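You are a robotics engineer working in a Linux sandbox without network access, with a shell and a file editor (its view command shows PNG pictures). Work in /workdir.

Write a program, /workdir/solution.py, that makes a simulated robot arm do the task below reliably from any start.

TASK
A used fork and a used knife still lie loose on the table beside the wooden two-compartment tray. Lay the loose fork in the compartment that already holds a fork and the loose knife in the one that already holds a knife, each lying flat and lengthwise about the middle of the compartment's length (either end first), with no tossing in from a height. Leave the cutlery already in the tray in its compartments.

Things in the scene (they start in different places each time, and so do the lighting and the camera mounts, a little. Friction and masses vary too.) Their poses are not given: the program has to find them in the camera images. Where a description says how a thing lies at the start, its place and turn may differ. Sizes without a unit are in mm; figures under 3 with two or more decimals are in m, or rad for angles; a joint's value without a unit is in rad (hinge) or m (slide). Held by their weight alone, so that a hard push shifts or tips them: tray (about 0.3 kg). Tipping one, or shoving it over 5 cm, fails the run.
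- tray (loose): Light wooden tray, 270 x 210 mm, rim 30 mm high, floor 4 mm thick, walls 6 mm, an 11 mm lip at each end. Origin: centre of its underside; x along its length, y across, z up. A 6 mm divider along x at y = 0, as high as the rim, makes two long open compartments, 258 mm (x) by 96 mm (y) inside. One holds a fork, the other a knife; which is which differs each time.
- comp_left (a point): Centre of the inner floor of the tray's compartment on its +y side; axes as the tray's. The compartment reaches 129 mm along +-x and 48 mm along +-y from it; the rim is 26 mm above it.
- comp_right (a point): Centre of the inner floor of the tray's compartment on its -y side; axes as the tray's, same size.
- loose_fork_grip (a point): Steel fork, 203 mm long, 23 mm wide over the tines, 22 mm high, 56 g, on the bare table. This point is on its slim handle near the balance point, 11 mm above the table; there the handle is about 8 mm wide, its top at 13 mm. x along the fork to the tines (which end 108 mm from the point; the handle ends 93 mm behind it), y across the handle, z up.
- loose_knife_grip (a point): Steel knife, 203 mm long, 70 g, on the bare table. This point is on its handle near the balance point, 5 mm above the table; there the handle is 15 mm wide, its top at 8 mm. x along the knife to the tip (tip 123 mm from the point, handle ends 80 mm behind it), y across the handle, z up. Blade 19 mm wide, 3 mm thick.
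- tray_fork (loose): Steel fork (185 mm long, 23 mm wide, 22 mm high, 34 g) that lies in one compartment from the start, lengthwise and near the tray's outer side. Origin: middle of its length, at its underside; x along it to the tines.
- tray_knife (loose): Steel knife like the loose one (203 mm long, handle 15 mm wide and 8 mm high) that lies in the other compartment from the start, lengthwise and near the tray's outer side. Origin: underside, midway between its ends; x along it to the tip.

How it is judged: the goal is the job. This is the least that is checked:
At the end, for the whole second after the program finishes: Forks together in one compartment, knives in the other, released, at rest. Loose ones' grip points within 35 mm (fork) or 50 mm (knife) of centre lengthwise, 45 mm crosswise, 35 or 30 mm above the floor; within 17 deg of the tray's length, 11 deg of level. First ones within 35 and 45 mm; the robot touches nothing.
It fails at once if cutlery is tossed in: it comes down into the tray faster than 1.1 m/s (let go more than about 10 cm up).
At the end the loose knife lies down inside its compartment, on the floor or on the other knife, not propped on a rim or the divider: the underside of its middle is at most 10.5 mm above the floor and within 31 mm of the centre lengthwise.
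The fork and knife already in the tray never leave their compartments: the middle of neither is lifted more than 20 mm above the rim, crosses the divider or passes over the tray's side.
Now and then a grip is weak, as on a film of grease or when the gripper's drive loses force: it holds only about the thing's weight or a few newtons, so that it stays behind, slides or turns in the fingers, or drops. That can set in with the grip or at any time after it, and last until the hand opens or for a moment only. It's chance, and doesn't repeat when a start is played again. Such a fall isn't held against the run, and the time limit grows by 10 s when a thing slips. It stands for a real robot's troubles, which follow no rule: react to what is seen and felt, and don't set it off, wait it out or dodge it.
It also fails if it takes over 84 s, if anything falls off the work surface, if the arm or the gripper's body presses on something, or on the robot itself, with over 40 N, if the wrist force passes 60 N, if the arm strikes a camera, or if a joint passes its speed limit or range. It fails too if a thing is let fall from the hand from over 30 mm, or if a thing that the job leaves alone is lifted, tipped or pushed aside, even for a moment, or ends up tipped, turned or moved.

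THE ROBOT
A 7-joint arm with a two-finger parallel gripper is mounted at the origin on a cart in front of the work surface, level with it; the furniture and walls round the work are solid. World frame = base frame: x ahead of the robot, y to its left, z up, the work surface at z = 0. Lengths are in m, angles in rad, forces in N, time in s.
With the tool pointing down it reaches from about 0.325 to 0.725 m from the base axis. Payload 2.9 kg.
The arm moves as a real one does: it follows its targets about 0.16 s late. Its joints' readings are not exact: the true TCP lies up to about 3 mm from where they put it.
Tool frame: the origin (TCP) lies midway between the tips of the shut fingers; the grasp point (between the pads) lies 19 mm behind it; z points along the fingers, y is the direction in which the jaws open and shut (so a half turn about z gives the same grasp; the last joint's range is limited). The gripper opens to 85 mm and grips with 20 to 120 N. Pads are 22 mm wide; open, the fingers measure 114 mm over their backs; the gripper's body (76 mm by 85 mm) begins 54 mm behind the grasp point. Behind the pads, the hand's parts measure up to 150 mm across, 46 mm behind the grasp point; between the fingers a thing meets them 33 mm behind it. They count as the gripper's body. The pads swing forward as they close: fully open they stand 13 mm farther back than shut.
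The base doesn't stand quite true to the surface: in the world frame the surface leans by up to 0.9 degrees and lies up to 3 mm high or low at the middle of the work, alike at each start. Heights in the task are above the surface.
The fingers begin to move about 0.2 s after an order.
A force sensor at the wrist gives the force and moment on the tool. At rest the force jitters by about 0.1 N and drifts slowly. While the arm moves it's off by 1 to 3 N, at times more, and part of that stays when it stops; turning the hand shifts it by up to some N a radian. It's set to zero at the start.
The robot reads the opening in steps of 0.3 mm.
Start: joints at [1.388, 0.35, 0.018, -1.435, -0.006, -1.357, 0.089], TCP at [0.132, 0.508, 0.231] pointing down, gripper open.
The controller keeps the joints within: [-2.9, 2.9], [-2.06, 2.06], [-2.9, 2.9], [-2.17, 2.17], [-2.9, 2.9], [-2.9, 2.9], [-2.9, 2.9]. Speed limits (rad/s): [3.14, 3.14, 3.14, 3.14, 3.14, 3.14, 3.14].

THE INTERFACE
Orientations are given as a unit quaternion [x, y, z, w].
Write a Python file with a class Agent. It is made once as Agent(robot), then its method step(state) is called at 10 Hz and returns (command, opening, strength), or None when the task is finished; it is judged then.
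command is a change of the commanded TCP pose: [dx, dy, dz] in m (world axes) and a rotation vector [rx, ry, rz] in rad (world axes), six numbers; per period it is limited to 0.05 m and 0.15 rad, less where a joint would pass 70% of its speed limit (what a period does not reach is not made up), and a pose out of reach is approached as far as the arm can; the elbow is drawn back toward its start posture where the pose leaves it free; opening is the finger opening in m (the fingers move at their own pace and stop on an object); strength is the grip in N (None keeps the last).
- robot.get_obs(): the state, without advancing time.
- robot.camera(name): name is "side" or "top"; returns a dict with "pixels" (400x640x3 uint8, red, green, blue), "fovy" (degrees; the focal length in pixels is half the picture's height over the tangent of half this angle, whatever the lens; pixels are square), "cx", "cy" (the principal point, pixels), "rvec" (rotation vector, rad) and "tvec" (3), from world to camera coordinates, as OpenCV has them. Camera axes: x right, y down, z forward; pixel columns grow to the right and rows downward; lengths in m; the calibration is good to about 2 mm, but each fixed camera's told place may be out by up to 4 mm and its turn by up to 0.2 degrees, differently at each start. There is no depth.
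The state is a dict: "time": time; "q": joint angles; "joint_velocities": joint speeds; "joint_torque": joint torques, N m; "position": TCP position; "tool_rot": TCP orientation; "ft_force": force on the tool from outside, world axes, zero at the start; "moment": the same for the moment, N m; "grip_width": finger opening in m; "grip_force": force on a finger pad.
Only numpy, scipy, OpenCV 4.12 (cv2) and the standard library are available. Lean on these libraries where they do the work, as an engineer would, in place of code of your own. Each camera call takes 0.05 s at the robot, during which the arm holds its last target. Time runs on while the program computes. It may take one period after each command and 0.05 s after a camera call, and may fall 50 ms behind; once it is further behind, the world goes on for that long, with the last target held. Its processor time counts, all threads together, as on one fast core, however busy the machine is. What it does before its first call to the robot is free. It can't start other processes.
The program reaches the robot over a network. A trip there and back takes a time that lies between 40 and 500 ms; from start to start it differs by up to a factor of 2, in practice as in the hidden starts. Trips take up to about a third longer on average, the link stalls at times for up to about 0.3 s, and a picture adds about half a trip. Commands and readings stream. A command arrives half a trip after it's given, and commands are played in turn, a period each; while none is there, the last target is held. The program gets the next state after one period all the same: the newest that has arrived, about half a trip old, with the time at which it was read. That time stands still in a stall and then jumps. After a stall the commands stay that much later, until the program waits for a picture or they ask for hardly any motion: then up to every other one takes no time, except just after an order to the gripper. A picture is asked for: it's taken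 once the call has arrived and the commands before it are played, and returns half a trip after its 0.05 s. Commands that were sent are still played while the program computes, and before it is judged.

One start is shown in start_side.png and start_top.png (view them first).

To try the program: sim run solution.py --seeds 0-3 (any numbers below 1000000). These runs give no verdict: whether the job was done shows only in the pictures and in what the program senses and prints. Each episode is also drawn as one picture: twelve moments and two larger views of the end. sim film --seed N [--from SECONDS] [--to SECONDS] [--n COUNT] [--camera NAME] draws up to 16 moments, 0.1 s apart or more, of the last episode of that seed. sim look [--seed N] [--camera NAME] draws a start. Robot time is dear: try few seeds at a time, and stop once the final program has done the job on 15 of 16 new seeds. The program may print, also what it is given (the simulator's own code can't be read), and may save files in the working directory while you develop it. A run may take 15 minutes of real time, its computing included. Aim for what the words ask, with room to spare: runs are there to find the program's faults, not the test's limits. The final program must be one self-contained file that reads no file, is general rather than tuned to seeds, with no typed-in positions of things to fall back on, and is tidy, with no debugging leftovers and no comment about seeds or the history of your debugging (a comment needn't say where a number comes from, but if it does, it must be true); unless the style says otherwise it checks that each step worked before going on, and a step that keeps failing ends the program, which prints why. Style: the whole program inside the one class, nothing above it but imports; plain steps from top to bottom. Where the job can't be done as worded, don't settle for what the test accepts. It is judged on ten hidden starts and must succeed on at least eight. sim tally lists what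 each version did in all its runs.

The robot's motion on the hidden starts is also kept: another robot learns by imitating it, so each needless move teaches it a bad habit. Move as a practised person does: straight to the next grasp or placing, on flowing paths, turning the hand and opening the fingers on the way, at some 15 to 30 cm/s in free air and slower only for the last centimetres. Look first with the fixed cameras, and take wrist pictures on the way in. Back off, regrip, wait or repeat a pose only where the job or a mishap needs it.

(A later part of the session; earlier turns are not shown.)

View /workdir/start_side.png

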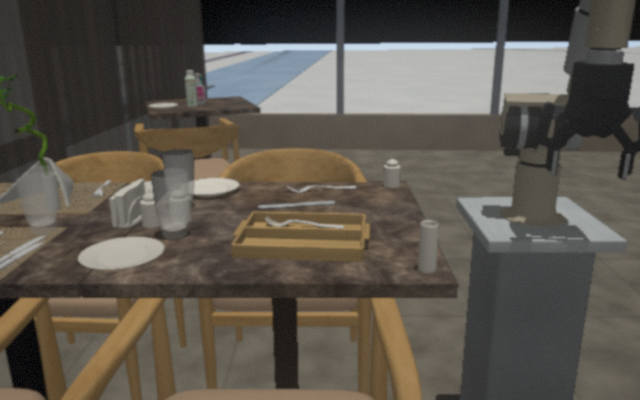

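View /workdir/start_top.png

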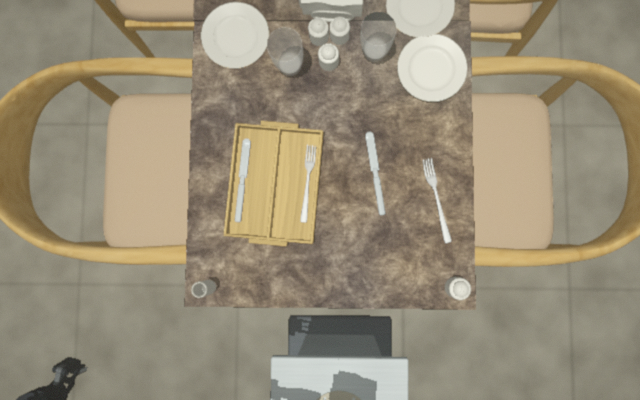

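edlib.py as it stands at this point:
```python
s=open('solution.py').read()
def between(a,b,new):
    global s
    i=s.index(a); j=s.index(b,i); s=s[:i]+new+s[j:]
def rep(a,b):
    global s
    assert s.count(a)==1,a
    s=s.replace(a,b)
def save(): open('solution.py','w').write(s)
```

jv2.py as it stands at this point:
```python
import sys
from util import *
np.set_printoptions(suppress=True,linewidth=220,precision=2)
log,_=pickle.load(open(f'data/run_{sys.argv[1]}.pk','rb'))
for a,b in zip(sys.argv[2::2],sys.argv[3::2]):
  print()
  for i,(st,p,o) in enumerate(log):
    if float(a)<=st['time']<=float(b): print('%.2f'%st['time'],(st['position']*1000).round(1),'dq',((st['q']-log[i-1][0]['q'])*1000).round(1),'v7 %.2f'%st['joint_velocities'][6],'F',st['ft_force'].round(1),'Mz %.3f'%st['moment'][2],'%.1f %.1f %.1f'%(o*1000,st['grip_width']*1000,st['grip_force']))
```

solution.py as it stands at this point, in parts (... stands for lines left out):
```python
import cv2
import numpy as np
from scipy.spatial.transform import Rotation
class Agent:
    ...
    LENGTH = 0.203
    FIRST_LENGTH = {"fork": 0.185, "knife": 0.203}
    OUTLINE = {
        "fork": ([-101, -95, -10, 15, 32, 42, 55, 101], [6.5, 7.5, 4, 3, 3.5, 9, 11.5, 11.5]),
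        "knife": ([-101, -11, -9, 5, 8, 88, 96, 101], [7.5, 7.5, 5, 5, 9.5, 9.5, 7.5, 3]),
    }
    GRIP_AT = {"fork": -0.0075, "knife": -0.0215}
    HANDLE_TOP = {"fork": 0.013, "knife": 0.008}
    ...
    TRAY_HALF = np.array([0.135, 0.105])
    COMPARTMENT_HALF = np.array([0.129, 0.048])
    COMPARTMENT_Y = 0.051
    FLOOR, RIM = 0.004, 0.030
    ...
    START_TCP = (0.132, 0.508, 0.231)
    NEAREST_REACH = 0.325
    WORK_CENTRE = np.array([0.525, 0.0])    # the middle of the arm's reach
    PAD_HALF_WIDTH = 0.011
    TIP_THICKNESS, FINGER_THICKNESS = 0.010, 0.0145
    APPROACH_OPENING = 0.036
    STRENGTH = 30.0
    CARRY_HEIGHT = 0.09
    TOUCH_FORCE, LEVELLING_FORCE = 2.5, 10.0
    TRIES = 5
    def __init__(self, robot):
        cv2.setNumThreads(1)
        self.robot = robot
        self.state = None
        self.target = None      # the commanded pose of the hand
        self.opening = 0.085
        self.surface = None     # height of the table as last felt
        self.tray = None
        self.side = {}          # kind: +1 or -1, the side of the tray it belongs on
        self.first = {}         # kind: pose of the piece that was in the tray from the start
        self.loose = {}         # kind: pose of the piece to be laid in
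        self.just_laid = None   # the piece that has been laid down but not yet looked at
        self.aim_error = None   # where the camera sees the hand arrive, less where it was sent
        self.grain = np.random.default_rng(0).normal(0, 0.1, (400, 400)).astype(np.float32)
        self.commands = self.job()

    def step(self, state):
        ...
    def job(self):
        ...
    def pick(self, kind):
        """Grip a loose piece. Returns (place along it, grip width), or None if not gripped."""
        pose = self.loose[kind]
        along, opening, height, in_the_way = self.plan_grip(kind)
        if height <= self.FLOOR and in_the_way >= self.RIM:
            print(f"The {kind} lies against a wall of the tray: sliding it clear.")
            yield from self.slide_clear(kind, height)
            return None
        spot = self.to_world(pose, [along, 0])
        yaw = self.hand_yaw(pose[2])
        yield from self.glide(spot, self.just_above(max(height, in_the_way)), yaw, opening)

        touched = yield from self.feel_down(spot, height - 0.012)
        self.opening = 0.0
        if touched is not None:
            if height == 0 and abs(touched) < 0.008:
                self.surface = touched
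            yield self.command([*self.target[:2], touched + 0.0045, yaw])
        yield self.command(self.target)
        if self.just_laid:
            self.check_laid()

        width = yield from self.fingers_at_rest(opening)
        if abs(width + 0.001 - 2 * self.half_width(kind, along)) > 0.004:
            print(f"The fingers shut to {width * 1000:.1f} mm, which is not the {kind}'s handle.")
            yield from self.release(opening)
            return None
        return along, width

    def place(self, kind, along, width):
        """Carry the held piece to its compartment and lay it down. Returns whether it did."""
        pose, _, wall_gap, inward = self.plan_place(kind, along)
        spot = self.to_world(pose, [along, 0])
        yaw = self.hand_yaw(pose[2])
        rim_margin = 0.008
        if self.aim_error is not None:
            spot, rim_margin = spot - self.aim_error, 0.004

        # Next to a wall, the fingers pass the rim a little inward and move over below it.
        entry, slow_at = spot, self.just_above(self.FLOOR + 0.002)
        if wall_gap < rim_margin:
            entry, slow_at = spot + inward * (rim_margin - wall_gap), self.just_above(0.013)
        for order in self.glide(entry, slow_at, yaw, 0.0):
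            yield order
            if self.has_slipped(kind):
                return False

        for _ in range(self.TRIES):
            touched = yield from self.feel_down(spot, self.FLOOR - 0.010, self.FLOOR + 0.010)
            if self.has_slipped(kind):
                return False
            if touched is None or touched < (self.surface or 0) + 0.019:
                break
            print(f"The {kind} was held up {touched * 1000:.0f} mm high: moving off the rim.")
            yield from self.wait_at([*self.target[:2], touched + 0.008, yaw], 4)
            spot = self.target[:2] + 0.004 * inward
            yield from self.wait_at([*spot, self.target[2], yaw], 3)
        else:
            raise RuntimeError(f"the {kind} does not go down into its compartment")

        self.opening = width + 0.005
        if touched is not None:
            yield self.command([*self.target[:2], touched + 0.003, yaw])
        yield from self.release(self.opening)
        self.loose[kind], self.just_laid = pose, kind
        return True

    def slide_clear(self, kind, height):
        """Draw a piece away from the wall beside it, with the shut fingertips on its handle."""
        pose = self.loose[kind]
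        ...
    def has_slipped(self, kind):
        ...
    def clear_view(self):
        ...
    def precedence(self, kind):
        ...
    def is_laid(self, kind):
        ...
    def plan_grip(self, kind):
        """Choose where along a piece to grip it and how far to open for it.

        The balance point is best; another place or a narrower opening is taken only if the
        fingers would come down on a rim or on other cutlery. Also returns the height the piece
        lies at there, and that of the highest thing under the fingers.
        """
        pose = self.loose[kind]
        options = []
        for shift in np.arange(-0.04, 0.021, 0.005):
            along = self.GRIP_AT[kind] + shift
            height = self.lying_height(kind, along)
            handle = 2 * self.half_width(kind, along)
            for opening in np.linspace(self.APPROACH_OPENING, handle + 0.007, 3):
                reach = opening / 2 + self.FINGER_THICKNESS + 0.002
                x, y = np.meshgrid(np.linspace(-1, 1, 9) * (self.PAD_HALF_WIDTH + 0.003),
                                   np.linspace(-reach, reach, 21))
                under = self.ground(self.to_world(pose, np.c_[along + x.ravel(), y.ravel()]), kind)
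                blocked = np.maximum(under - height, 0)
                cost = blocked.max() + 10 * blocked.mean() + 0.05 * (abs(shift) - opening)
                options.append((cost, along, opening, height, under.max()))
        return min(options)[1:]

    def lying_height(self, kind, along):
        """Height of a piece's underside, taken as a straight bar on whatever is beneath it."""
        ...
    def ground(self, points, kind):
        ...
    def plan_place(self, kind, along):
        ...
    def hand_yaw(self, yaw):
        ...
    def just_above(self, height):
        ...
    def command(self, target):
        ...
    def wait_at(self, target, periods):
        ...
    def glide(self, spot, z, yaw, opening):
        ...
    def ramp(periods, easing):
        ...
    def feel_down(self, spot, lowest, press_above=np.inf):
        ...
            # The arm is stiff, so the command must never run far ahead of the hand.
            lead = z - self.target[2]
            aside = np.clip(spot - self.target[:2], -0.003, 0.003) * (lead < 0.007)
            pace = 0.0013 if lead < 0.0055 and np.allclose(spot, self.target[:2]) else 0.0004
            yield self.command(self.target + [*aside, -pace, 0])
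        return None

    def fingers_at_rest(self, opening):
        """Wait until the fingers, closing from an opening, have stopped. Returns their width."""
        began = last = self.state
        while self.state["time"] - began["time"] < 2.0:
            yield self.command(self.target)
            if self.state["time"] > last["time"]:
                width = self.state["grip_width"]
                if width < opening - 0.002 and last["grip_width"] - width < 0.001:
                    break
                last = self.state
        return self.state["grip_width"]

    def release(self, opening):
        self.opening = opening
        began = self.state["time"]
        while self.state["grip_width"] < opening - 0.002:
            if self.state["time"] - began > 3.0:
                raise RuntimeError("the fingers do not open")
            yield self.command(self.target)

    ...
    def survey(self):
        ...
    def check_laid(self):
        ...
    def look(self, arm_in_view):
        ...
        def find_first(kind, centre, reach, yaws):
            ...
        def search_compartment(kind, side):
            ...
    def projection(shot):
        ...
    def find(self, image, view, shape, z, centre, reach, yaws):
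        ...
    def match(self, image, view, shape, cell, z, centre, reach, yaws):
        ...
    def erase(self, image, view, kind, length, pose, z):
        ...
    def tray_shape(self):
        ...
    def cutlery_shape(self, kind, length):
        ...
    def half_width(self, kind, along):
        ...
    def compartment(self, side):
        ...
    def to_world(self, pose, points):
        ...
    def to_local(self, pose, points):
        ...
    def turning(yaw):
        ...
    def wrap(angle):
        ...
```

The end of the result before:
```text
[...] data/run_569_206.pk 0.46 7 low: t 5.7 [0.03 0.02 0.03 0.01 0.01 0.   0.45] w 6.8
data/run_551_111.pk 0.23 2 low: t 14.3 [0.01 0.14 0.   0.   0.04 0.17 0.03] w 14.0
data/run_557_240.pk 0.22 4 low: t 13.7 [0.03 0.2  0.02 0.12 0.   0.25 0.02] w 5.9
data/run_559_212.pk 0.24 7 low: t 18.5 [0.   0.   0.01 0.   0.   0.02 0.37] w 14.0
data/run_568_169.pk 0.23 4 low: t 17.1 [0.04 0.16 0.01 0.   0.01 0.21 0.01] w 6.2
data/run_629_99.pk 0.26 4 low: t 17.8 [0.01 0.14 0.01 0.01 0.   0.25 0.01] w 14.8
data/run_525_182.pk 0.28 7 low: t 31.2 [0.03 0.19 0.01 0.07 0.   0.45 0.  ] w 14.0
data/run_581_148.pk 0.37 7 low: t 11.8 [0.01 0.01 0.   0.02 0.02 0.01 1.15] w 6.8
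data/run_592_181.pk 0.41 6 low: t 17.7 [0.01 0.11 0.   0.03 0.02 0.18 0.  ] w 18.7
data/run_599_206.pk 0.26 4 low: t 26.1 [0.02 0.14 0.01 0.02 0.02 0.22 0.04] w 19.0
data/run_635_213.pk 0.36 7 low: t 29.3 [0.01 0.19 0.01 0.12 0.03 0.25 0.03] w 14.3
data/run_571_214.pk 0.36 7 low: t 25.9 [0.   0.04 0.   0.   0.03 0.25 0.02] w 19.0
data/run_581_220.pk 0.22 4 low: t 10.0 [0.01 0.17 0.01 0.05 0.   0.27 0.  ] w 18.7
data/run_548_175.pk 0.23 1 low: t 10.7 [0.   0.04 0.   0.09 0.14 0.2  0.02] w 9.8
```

```bash
cd /workdir; python3 - <<'E'
from edlib import *
between("        self.opening = 0.0\n        if touched","            print(f\"The fingers shut",'''        handle = 2 * self.half_width(kind, along)
        self.opening = handle + 0.004
        if touched is not None:
            if height == 0 and abs(touched) < 0.008:
                self.surface = touched
            yield self.command([*self.target[:2], touched + 0.0045, yaw])
        yield self.command(self.target)
        if self.just_laid:
            self.check_laid()

        width = yield from self.squeeze(handle)
        if abs(width + 0.001 - handle) > 0.004:
''')
between("    def fingers_at_rest","    def release",'''    def squeeze(self, handle):
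        """Shut the fingers on a handle of this width. Returns the width they stop at.

        They ease in, because pads that snap a piece straight jerk the wrist.
        """
        for self.opening in (*(handle + np.linspace(0.0025, -0.0015, 4)), 0.0):
            yield self.command(self.target)
        began = last = self.state
        while self.state["time"] - began["time"] < 1.0:
            yield self.command(self.target)
            if self.state["time"] > last["time"] + 0.05:
                width = self.state["grip_width"]
                if width < handle + 0.001 and last["grip_width"] - width < 0.0007:
                    break
                last = self.state
        return self.state["grip_width"]

''')
rep("""        for self.opening in (*(handle + np.linspace(0.0025, -0.0015, 4)), 0.0):
""","""        for opening in (*(handle + np.linspace(0.0025, -0.0015, 4)), 0.0):
            self.opening = opening
""")
rep("""        self.opening = width + 0.005
        if touched is not None:
            yield self.command([*self.target[:2], touched + 0.003, yaw])
        yield from self.release(self.opening)
""","""        if touched is not None:
            yield self.command([*self.target[:2], touched + 0.0045, yaw])
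        yield from self.release(width + 0.005)
""")
save()
E
sed -i 's/fingers_at_rest/squeeze/g' devtail.py; cat solution.py devtail.py > dev.py; sim run dev.py --seeds 103,105,3,14 | grep -v -e scores -e ' 0.0 [kfg]' -e 'lies in'; python3 jv2.py 548_175 5 6.9 10 11.5 | cut -c1-30,70-
```

```text
seed 103: ran (23.09 s, 0.78 s of it while the program computed)
  peaks (forces smoothed over 0.04 s; joint_speed as a share of its limit): {'wrist_N': 26.15, 'joint_speed': 0.27}
  printed:
    0.0 tag 548_175
    5.2 touch 1.2 at [ 500. -198.] err [-0.4  0.2  2.4] took 0.7 w 35.9
    6.3 grip 6.2 z 6.0 F -0.3
    6.3 place fork room 16.9 wall 15.6
    10.3 touch 7.1 at [537. 213.] err [ 0.1 -0.1  5.3] took 1.0 w 6.2
    10.9 grip plan knife [-22.  36.   0.   0.]
    14.5 touch -0.7 at [604. -63.] err [-0.2  0.1  6.2] took 1.2 w 35.9
    14.7 aim_error [-0.7  7. ]
    15.8 grip 14.0 z 0.7 F 10.6
    15.8 place knife room 13.1 wall 14.0
    19.0 touch 4.5 at [532. 127.] err [-0.   0.1  5.1] took 0.9 w 14.0
    21.2 knife first [  5.  -25.    0.5] loose [ 3.4 11.3  0. ] aim [ 2. 11.  0.]
    21.2 fork first [ 8. 26.  1.] loose [ 3.4 -5.6  0.5] aim [  2. -13.   0.]
seed 105: ran (23.25 s, 0.78 s of it while the program computed)
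  peaks (forces smoothed over 0.04 s; joint_speed as a share of its limit): {'wrist_N': 23.02, 'joint_speed': 0.26}
  printed:
    0.0 tag 581_220
    5.0 touch 0.5 at [516. -71.] err [-0.3  0.2  3.4] took 0.9 w 35.9
    5.8 grip 14.6 z 4.6 F -0.7
    5.8 place knife room 13.5 wall 12.0
    9.3 touch 6.0 at [560. 258.] err [-0.1  0.2  5.1] took 0.8 w 13.7
    9.8 grip plan fork [-8. 36.  0.  0.]
    13.9 touch 0.5 at [ 559. -210.] err [-0.1  0.1  5.5] took 1.0 w 35.9
    14.1 aim_error [-0.  7.]
    15.3 grip 6.2 z 1.8 F 7.9
    15.3 place fork room 16.6 wall 14.6
    19.1 touch 3.7 at [574. 176.] err [-0.1  0.   4.1] took 0.9 w 6.2
    21.4 knife first [-1.7 26.   0.5] loose [ 0.6 -7.   0.5] aim [  0.7 -13.    0.5]
    21.4 fork first [  2.7 -26.    0.5] loose [ 1.3 12.   1. ] aim [ 1.3 14.   0.5]
seed 3: ran (22.41 s, 0.78 s of it while the program computed)
  peaks (forces smoothed over 0.04 s; joint_speed as a share of its limit): {'wrist_N': 18.88, 'joint_speed': 0.24}
  printed:
    0.0 tag 581_148
    5.0 touch 1.1 at [ 482. -118.] err [-0.8  0.2  2.7] took 0.8 w 35.9
    5.8 grip 14.6 z 5.5 F -0.7
    5.8 place knife room 13.0 wall 11.0
    9.3 touch 6.5 at [603. 186.] err [ 0.2 -0.4  5. ] took 0.8 w 13.7
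    9.8 grip plan fork [-8. 36.  0.  0.]
    13.6 touch 1.0 at [ 514. -241.] err [-0.1  0.2  4.7] took 0.8 w 35.9
    13.8 aim_error [ 0.1 -4. ]
    14.8 grip 6.2 z 2.3 F 10.4
    14.8 place fork room 18.6 wall 16.6
    18.3 touch 6.6 at [590. 113.] err [ 0.4 -1.   3.8] took 0.7 w 5.9
    20.6 knife first [-7. 27.  0.] loose [ -0.6 -18.7   0.5] aim [  0. -14.   0.]
    20.6 fork first [  5. -27.  -1.] loose [ 1.5 11.4  1. ] aim [-0. 12.  0.]
seed 14: ran (20.82 s, 0.73 s of it while the program computed)
  peaks (forces smoothed over 0.04 s; joint_speed as a share of its limit): {'wrist_N': 19.32, 'joint_speed': 0.24}
  printed:
    0.0 tag 592_181
    5.4 touch 0.3 at [ 575. -201.] err [-0.6  0.2  2.8] took 0.8 w 35.9
    6.3 grip 6.2 z 4.7 F -0.8
    6.3 place fork room 16.6 wall 14.6
    9.5 touch 11.6 at [581. 217.] err [0.5 0.  3.9] took 0.2 w 6.2
    9.9 grip plan knife [-22.  36.   0.   0.]
    12.9 touch -0.2 at [573. -68.] err [-0.1  0.2  3.3] took 0.6 w 35.9
    13.1 aim_error [-0.3  3. ]
    14.0 grip 14.0 z 1.1 F 11.3
    14.0 place knife room 12.7 wall 14.0
    17.0 touch 4.1 at [576. 136.] err [ 0.1 -0.2  3.5] took 0.7 w 14.0
    19.1 knife first [  0.6 -26.   -1. ] loose [ 1.3 12.5  1.5] aim [ 2.3 11.   0.5]
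    19.1 fork first [ 3.3 26.   0.5] loose [  0.5 -10.4   0.5] aim [  1.7 -14.    0.5]
seed 3 drawn, picture: /workdir/pics/film_43_3.png
seed 14 drawn, picture: /workdir/pics/film_43_14.png
seed 103 drawn, picture: /workdir/pics/film_43_103.png
seed 105 drawn, picture: /workdir/pics/film_43_105.png
4 run

5.01 [ 499.5 -198.     3.9] dq7 0.05 F [ 0.  -0.3 -0.2] Mz -0.005 36.0 35.9 0.0
5.10 [ 499.3 -198.1    2.5] dq7 0.05 F [-0.1 -0.6 -0. ] Mz -0.008 36.0 35.9 0.0
5.21 [ 499.2 -198.     1.2] dq7 0.05 F [0.4 0.4 3.3] Mz 0.001 11.8 35.9 1.5
5.30 [ 499.2 -198.     1.1] dq7 0.08 F [-1.3  1.4 15.8] Mz -0.012 11.8 35.9 7.9
5.41 [ 499.2 -198.     1.2] dq7 0.03 F [-0.5 -0.8  6.8] Mz 0.005 10.3 35.9 3.4
5.51 [ 499.2 -199.3    1.8] dq7 0.04 F [-0.2 -1.6  2.2] Mz 0.004 9.0 30.0 0.9
5.61 [ 499.3 -198.3    2.6] dq7 0.04 F [ 0.2 -0.1 -0.3] Mz -0.004 7.6 15.1 0.1
5.61 [ 499.3 -198.3    2.6] dq -0.1 -0.3] Mz -0.004 6.3 15.1 0.1
5.61 [ 499.3 -198.3    2.6] dq -0.1 -0.3] Mz -0.004 0.0 15.1 0.1
5.90 [ 499.4 -198.     5.2] dq 7. ] v7 0.01 F [-0.3 -0.3 -0.2] Mz -0.015 0.0 8.9 0.1
6.00 [ 499.4 -197.9    5.5] dq7 0.02 F [ 0.1 -0.1 -0.3] Mz -0.015 0.0 8.9 0.1
6.10 [ 499.4 -198.     5.8] dq7 -0.01 F [ 0.1 -0.4 -0.3] Mz -0.011 0.0 7.7 3.0
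6.20 [ 499.3 -198.     5.9] dq7 0.04 F [-0.1 -0.3 -0.2] Mz -0.002 0.0 6.8 19.5
6.30 [ 499.2 -197.9    6. ] dq7 0.03 F [-0.1 -0.3 -0.3] Mz 0.003 0.0 6.2 29.3
6.41 [ 499.  -197.8    6. ] dq7 0.03 F [-0.1 -0.2 -0.4] Mz -0.008 0.0 6.2 29.2
6.51 [ 498.8 -197.8    6. ] dq7 0.03 F [ 0.  -0.3 -0.1] Mz -0.007 0.0 6.2 29.2
6.61 [ 499.  -197.9    6. ] dq7 0.03 F [-0.1 -0.4 -0.4] Mz -0.004 0.0 6.2 29.2
6.71 [ 499.3 -198.     6.8] dq7 0.03 F [-0.1 -0.6 -0.9] Mz -0.016 0.0 6.2 29.2
6.80 [ 499.4 -198.1   10.3] dq7 0.04 F [-0.1 -0.4 -0.6] Mz -0.008 0.0 6.2 29.2
6.90 [ 496.3 -197.2   18.9] dq 4.4] v7 0.05 F [ 0.  -0.2 -1.7] Mz -0.008 0.0 6.2 29.2

10.01 [537.8 212.4   9.7] dq [-0.01 F [ 0.1 -0.4 -0.4] Mz 0.002 0.0 6.2 29.2
10.10 [537.8 212.2   9.1] dq [-0.01 F [-0.  -0.3 -0.3] Mz -0.000 0.0 6.2 29.2
10.21 [537.5 212.5   7.8] dq [-0.01 F [-0.4 -0.2 -0.4] Mz -0.009 0.0 6.2 29.2
10.30 [537.4 212.6   7.1] dq [-0.01 F [-0.2  0.   3.9] Mz -0.013 0.0 6.2 29.6
10.41 [537.4 212.5   6.9] dq [-0.00 F [-1.3 -0.1 11.7] Mz -0.000 11.2 6.2 30.3
10.51 [537.4 212.6   6.8] dq [0.00 F [-2.9 -0.1 16.9] Mz -0.007 11.2 6.2 30.8
10.60 [537.5 212.5   6.7] dq [-0.01 F [-4.2 -0.3 21.4] Mz -0.013 11.2 6.2 31.2
10.70 [537.4 212.5   6.7] dq [0.00 F [-3.2 -0.1 20.3] Mz -0.020 11.2 6.2 31.1
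10.80 [537.4 212.6   6.9] dq [-0.01 F [-0.1  0.5 12.6] Mz -0.003 11.2 6.2 30.4
10.90 [536.2 212.2   6.4] dq [0.01 F [ 0.2 -0.3  0.6] Mz -0.002 11.2 9.8 0.0
11.00 [535.1 211.8   6.5] dq [-0.00 F [ 0.  -0.1  0. ] Mz -0.009 11.2 11.3 0.0
11.11 [534.2 211.5   6.9] dq [-0.00 F [-0.1 -0.2  0. ] Mz -0.013 36.0 11.3 0.0
11.20 [534.7 211.7   8.3] dq [-0.00 F [-0.1  0.1 -0.2] Mz -0.007 36.0 11.3 0.0
11.31 [535.7 212.2  10.7] dq [-0.00 F [ 0.5 -0.  -0.3] Mz -0.001 36.0 11.3 0.0
11.41 [536.1 212.4  15.6] dq [-0.01 F [-0.   0.6 -1. ] Mz -0.001 36.0 11.3 0.0
```

```bash
cd /workdir; python3 - <<'E'
from edlib import *
import edlib
edlib.s=edlib.s.replace("yield self.command([*self.target[:2], touched + 0.0045, yaw])","yield self.ease_off(touched)")
rep("    def squeeze(",'''    def ease_off(self, touched):
        """Take the load off after a touch: the more the arm lags, the more it needs drawing up."""
        z = touched + np.clip(touched - self.target[2], 0.003, 0.005)
        return self.command([*self.target[:2], z, self.target[3]])

    def squeeze(''')
save()
E
grep -n ease_off solution.py; sim run solution.py --seeds 200-207 | grep -v drawn
```

```text
110:            yield self.ease_off(touched)
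154:            yield self.ease_off(touched)
374:    def ease_off(self, touched):
seed 200: ran (22.3 s, 0.61 s of it while the program computed)
  peaks (forces smoothed over 0.04 s; joint_speed as a share of its limit): {'wrist_N': 16.39, 'joint_speed': 0.28}
  printed:
    The knife lies in its compartment, 0 mm along and 6 mm across from the centre, turned 0 deg.
    The fork lies in its compartment, -2 mm along and 26 mm across from the centre, turned 1 deg.
seed 201: ran (22.72 s, 0.62 s of it while the program computed)
  peaks (forces smoothed over 0.04 s; joint_speed as a share of its limit): {'wrist_N': 30.82, 'joint_speed': 0.24}
  printed:
    The knife lies in its compartment, -0 mm along and 13 mm across from the centre, turned 0 deg.
    The fork lies in its compartment, -2 mm along and -13 mm across from the centre, turned 1 deg.
seed 202: ran (22.32 s, 0.61 s of it while the program computed)
  peaks (forces smoothed over 0.04 s; joint_speed as a share of its limit): {'wrist_N': 20.85, 'joint_speed': 0.21}
  printed:
    The fork lies in its compartment, -1 mm along and 14 mm across from the centre, turned 1 deg.
    The knife lies in its compartment, -1 mm along and -15 mm across from the centre, turned 0 deg.
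seed 203: ran (23.47 s, 0.63 s of it while the program computed)
  peaks (forces smoothed over 0.04 s; joint_speed as a share of its limit): {'wrist_N': 25.02, 'joint_speed': 0.24}
  printed:
    The knife lies in its compartment, -2 mm along and 11 mm across from the centre, turned 0 deg.
    The fork lies in its compartment, 1 mm along and -8 mm across from the centre, turned 0 deg.
seed 204: ran (22.02 s, 0.53 s of it while the program computed)
  peaks (forces smoothed over 0.04 s; joint_speed as a share of its limit): {'wrist_N': 17.85, 'joint_speed': 0.23}
  printed:
    The knife lies in its compartment, 0 mm along and 12 mm across from the centre, turned 0 deg.
    The fork lies in its compartment, 1 mm along and -16 mm across from the centre, turned 2 deg.
seed 205: ran (22.55 s, 0.56 s of it while the program computed)
  peaks (forces smoothed over 0.04 s; joint_speed as a share of its limit): {'wrist_N': 27.59, 'joint_speed': 0.23}
  printed:
    The knife lies in its compartment, 1 mm along and 11 mm across from the centre, turned 1 deg.
    The fork lies in its compartment, 1 mm along and -15 mm across from the centre, turned 1 deg.
seed 206: ran (22.62 s, 0.59 s of it while the program computed)
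  peaks (forces smoothed over 0.04 s; joint_speed as a share of its limit): {'wrist_N': 32.25, 'joint_speed': 0.28}
  printed:
    The knife lies in its compartment, 2 mm along and -18 mm across from the centre, turned 1 deg.
    The fork lies in its compartment, -1 mm along and 12 mm across from the centre, turned 3 deg.
seed 207: ran (22.34 s, 0.56 s of it while the program computed)
  peaks (forces smoothed over 0.04 s; joint_speed as a share of its limit): {'wrist_N': 24.68, 'joint_speed': 0.51}
  printed:
    The knife lies in its compartment, -1 mm along and -16 mm across from the centre, turned 1 deg.
    The fork lies in its compartment, -0 mm along and 16 mm across from the centre, turned 1 deg.
8 run
```

```bash
cd /workdir; sim run solution.py --seeds 208-215 | grep -v drawn; python3 - <<'E'
import cv2,numpy as np,glob,os
fs=[max(glob.glob(f'pics/film_*_{s}.png'),key=os.path.getmtime) for s in range(200,216)]
ims=[cv2.imread(f) for f in fs]
t=[cv2.resize(i[675:1050,130:470],None,fx=1.4,fy=1.4,interpolation=cv2.INTER_CUBIC)[60:] for i in ims]
cv2.imwrite('m.png',np.vstack([np.hstack(t[i:i+4]) for i in range(0,16,4)]))
t=[cv2.resize(i[850:1020,740:1080],None,fx=1.4,fy=1.4,interpolation=cv2.INTER_CUBIC) for i in ims]
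cv2.imwrite('m2.png',np.vstack([np.hstack(t[i:i+4]) for i in range(0,16,4)]))
E
```

View /workdir/m.png

View /workdir/m2.png

```text
seed 208: ran (22.61 s, 0.55 s of it while the program computed)
  peaks (forces smoothed over 0.04 s; joint_speed as a share of its limit): {'wrist_N': 28.94, 'joint_speed': 0.26}
  printed:
    The knife lies in its compartment, 2 mm along and -12 mm across from the centre, turned 0 deg.
    The fork lies in its compartment, 1 mm along and 12 mm across from the centre, turned 1 deg.
seed 209: ran (23.77 s, 0.58 s of it while the program computed)
  peaks (forces smoothed over 0.04 s; joint_speed as a share of its limit): {'wrist_N': 28.99, 'joint_speed': 0.28}
  printed:
    The knife lies in its compartment, 1 mm along and -18 mm across from the centre, turned -0 deg.
    The fork lies in its compartment, 2 mm along and 15 mm across from the centre, turned -0 deg.
seed 210: ran (25.16 s, 0.57 s of it while the program computed)
  peaks (forces smoothed over 0.04 s; joint_speed as a share of its limit): {'wrist_N': 25.25, 'joint_speed': 0.45}
  printed:
    The knife lies in its compartment, -0 mm along and 21 mm across from the centre, turned 0 deg.
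    The fork lies in its compartment, 15 mm along and 14 mm across from the centre, turned 5 deg.
seed 211: ran (23.65 s, 0.55 s of it while the program computed)
  peaks (forces smoothed over 0.04 s; joint_speed as a share of its limit): {'wrist_N': 27.52, 'joint_speed': 0.21}
  printed:
    The knife lies in its compartment, 1 mm along and 11 mm across from the centre, turned 0 deg.
    The fork lies in its compartment, 2 mm along and -15 mm across from the centre, turned 1 deg.
seed 212: ran (22.96 s, 0.57 s of it while the program computed)
  peaks (forces smoothed over 0.04 s; joint_speed as a share of its limit): {'wrist_N': 26.2, 'joint_speed': 0.23}
  printed:
    The knife lies in its compartment, 1 mm along and -15 mm across from the centre, turned 0 deg.
    The fork lies in its compartment, -0 mm along and 14 mm across from the centre, turned 0 deg.
seed 213: ran (20.69 s, 0.57 s of it while the program computed)
  peaks (forces smoothed over 0.04 s; joint_speed as a share of its limit): {'wrist_N': 22.66, 'joint_speed': 0.22}
  printed:
    The knife lies in its compartment, -1 mm along and 21 mm across from the centre, turned 0 deg.
    The fork lies in its compartment, -3 mm along and -10 mm across from the centre, turned 0 deg.
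seed 214: ran (22.97 s, 0.59 s of it while the program computed)
  peaks (forces smoothed over 0.04 s; joint_speed as a share of its limit): {'wrist_N': 28.24, 'joint_speed': 0.23}
  printed:
    The knife lies in its compartment, 1 mm along and -17 mm across from the centre, turned 0 deg.
    The fork lies in its compartment, -4 mm along and 23 mm across from the centre, turned -2 deg.
seed 215: ran (22.04 s, 0.61 s of it while the program computed)
  peaks (forces smoothed over 0.04 s; joint_speed as a share of its limit): {'wrist_N': 32.1, 'joint_speed': 0.26}
  printed:
    The knife lies in its compartment, -1 mm along and 8 mm across from the centre, turned 0 deg.
    The fork lies in its compartment, -2 mm along and -12 mm across from the centre, turned 0 deg.
8 run
```

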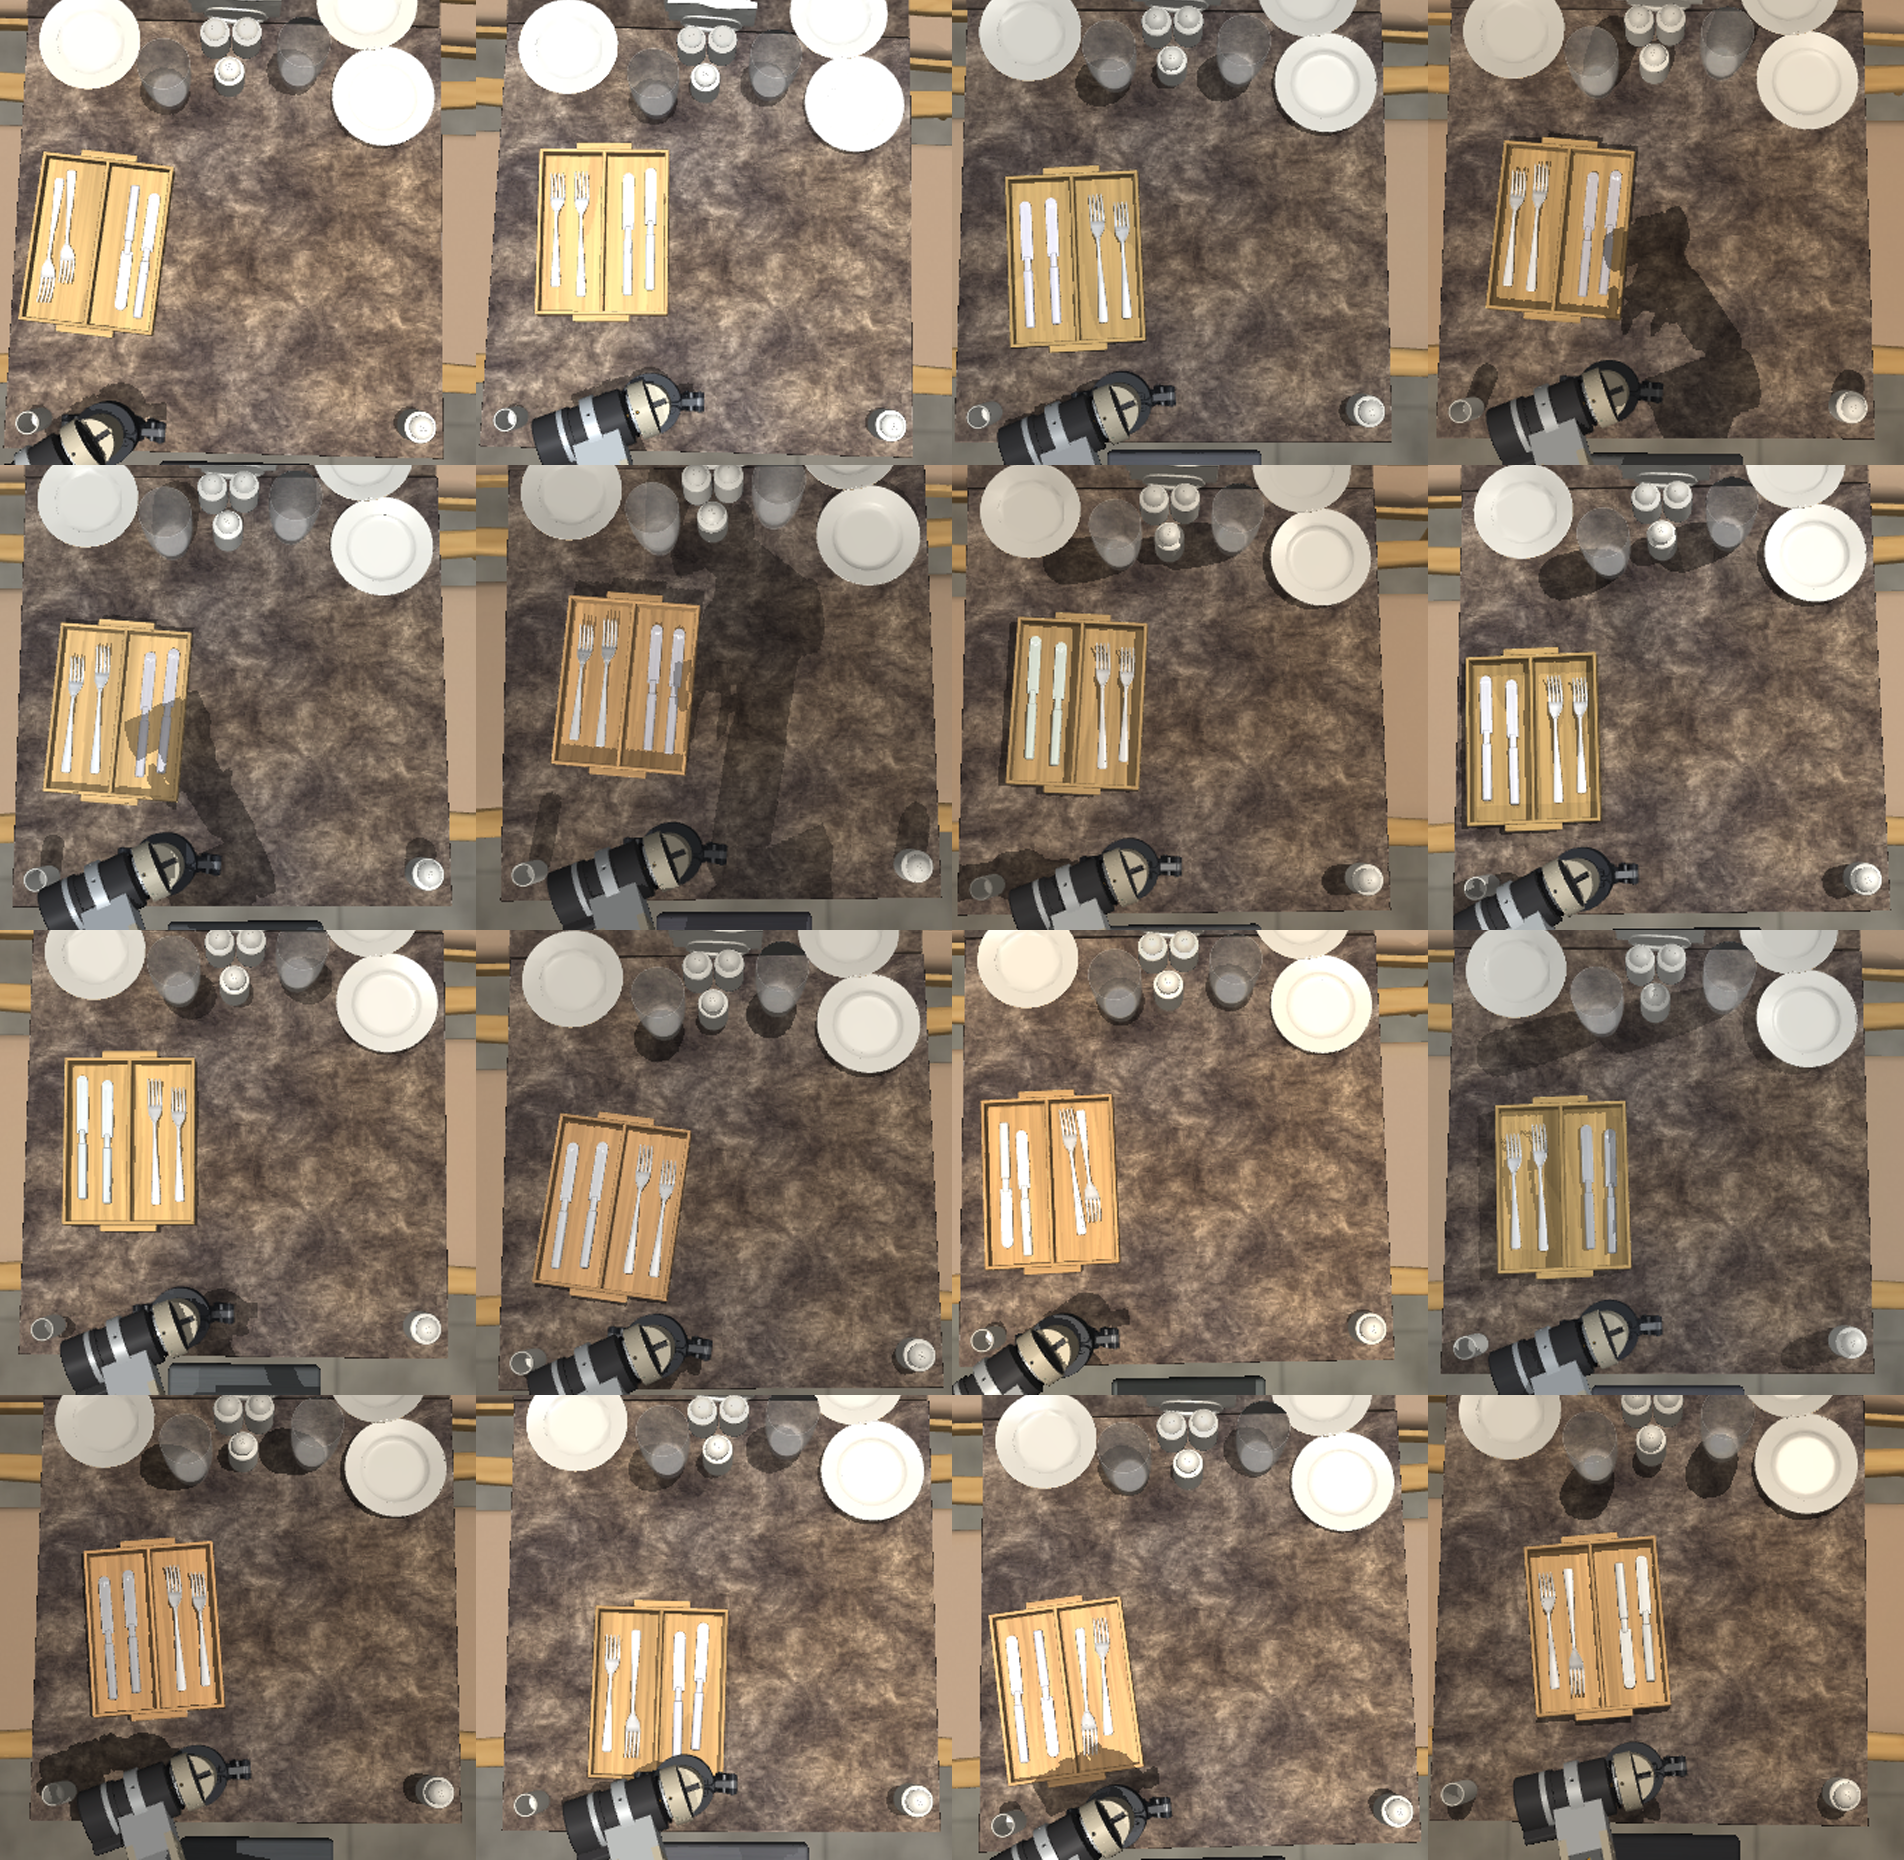

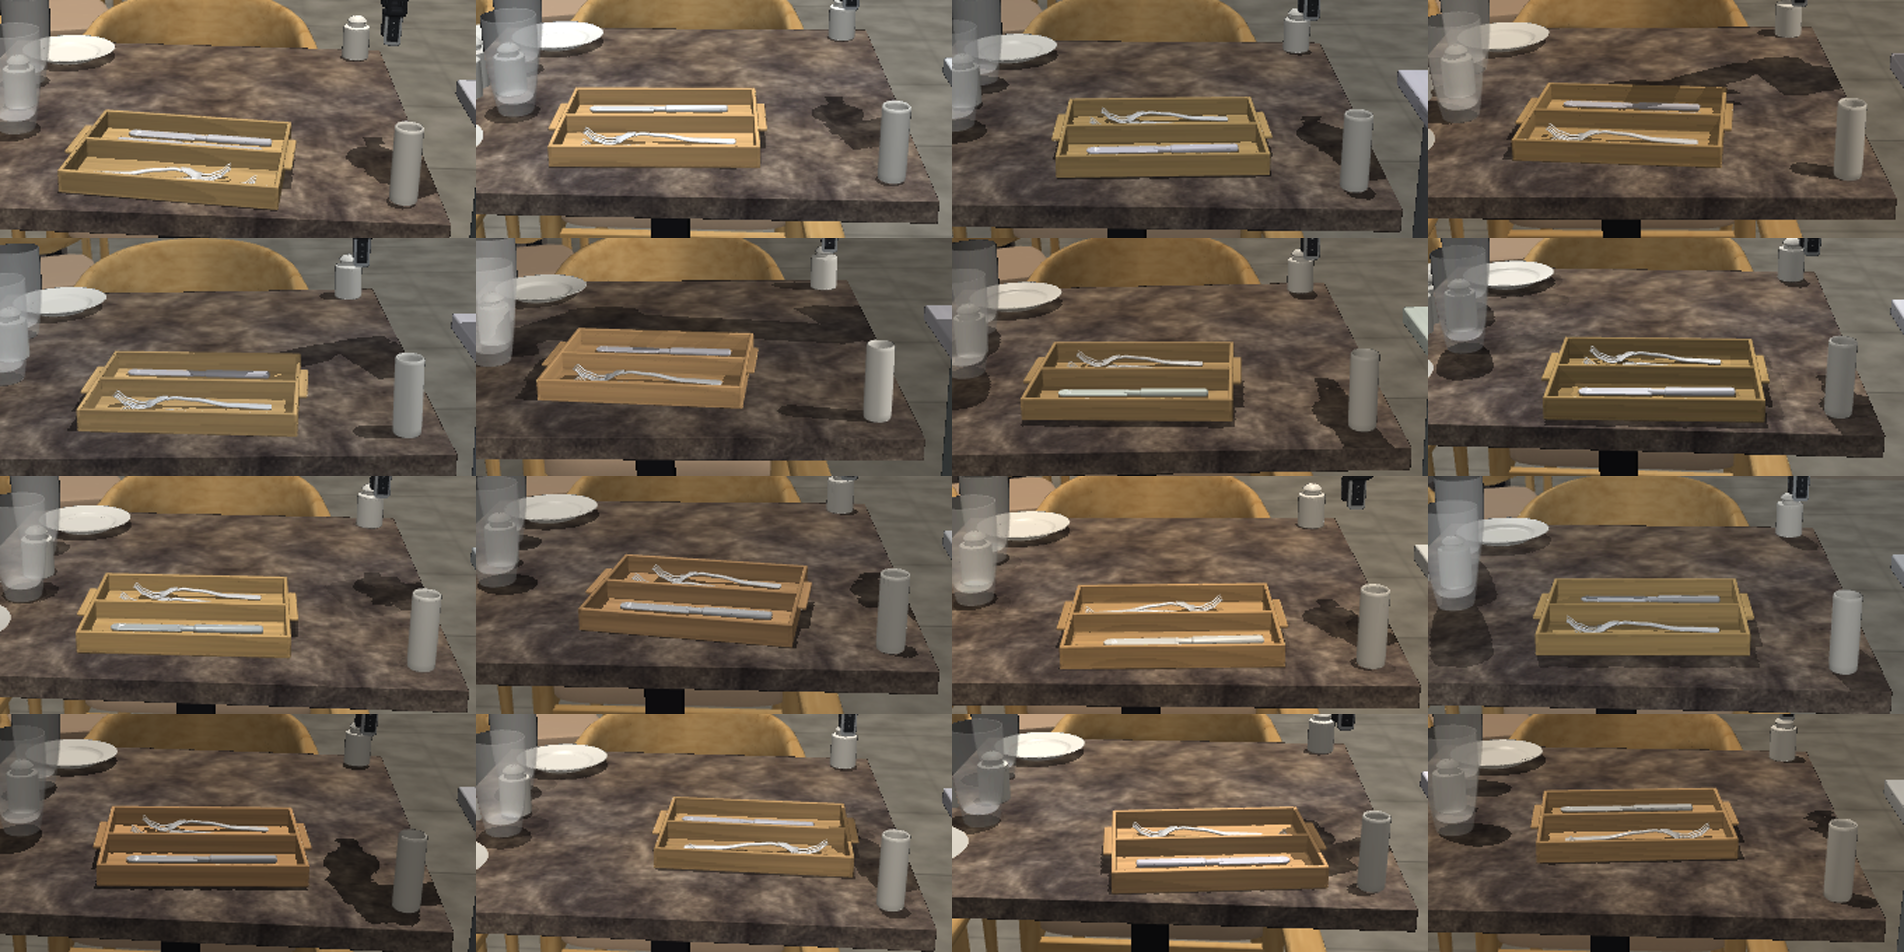

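```bash
cd /workdir; sim tally solution.py; sim tally | tail -25; grep -n -i -E 'seed|debug|pickle|open\(' solution.py; head -7 solution.py; wc -l solution.py; mkdir -p dev && mv a1.py calib_looks.py dev.py devtail.py ed.py edlib.py ends.py exp.py f?.py fault.py grab.py jv*.py per.py show.py t?.py tilt.py util.py *.pkl m*.png data dev/; rm -rf __pycache__; ls
```

```text
versions 1-5: 19 runs
version 6, f2.py: 2 runs, on seeds 4,6; peak wrist force 19 N, highest fall 74 mm
version 7, f3.py: 2 runs, on seeds 7,11; peak wrist force 40 N, highest fall 93 mm
version 8, f1.py: 1 runs, on seeds 3; peak wrist force 23 N, highest fall 61 mm
version 9, f2.py: 2 runs, on seeds 12-13; peak wrist force 30 N, highest fall 70 mm
version 10, f4.py: 1 runs, on seeds 14; peak wrist force 23 N, highest fall 0 mm
version 11, f2.py: 2 runs, on seeds 12-13; peak wrist force 21 N, highest fall 65 mm
version 12, f3.py: 1 runs, on seeds 7; peak wrist force 24 N, highest fall 47 mm
version 13, f3.py: 1 runs, on seeds 7; peak wrist force 22 N, highest fall 55 mm
version 14, solution.py: 6 runs, on seeds 100-105; peak wrist force 32 N, highest fall 0 mm
version 15, dev.py: 2 runs, on seeds 103,105; peak wrist force 26 N, highest fall 0 mm
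version 16, dev.py: 4 runs, on seeds 3,14,103,105; peak wrist force 26 N, highest fall 1 mm
version 17, solution.py as it stands: 16 runs, on seeds 200-215; peak wrist force 32 N, highest fall 0 mm
versions 1-5: 19 runs
version 6, f2.py: 2 runs, on seeds 4,6; peak wrist force 19 N, highest fall 74 mm
version 7, f3.py: 2 runs, on seeds 7,11; peak wrist force 40 N, highest fall 93 mm
version 8, f1.py: 1 runs, on seeds 3; peak wrist force 23 N, highest fall 61 mm
version 9, f2.py: 2 runs, on seeds 12-13; peak wrist force 30 N, highest fall 70 mm
version 10, f4.py: 1 runs, on seeds 14; peak wrist force 23 N, highest fall 0 mm
version 11, f2.py: 2 runs, on seeds 12-13; peak wrist force 21 N, highest fall 65 mm
version 12, f3.py: 1 runs, on seeds 7; peak wrist force 24 N, highest fall 47 mm
version 13, f3.py: 1 runs, on seeds 7; peak wrist force 22 N, highest fall 55 mm
version 14, solution.py: 6 runs, on seeds 100-105; peak wrist force 32 N, highest fall 0 mm
version 15, dev.py: 2 runs, on seeds 103,105; peak wrist force 26 N, highest fall 0 mm
version 16, dev.py: 4 runs, on seeds 3,14,103,105; peak wrist force 26 N, highest fall 1 mm
version 17, solution.py as it stands: 16 runs, on seeds 200-215; peak wrist force 32 N, highest fall 0 mm
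import cv2
import numpy as np
from scipy.spatial.transform import Rotation


class Agent:
    """Lays the loose fork and knife beside their like in the two-compartment tray.
565 solution.py
dev
pics
solution.py
start_side.png
start_top.png
```

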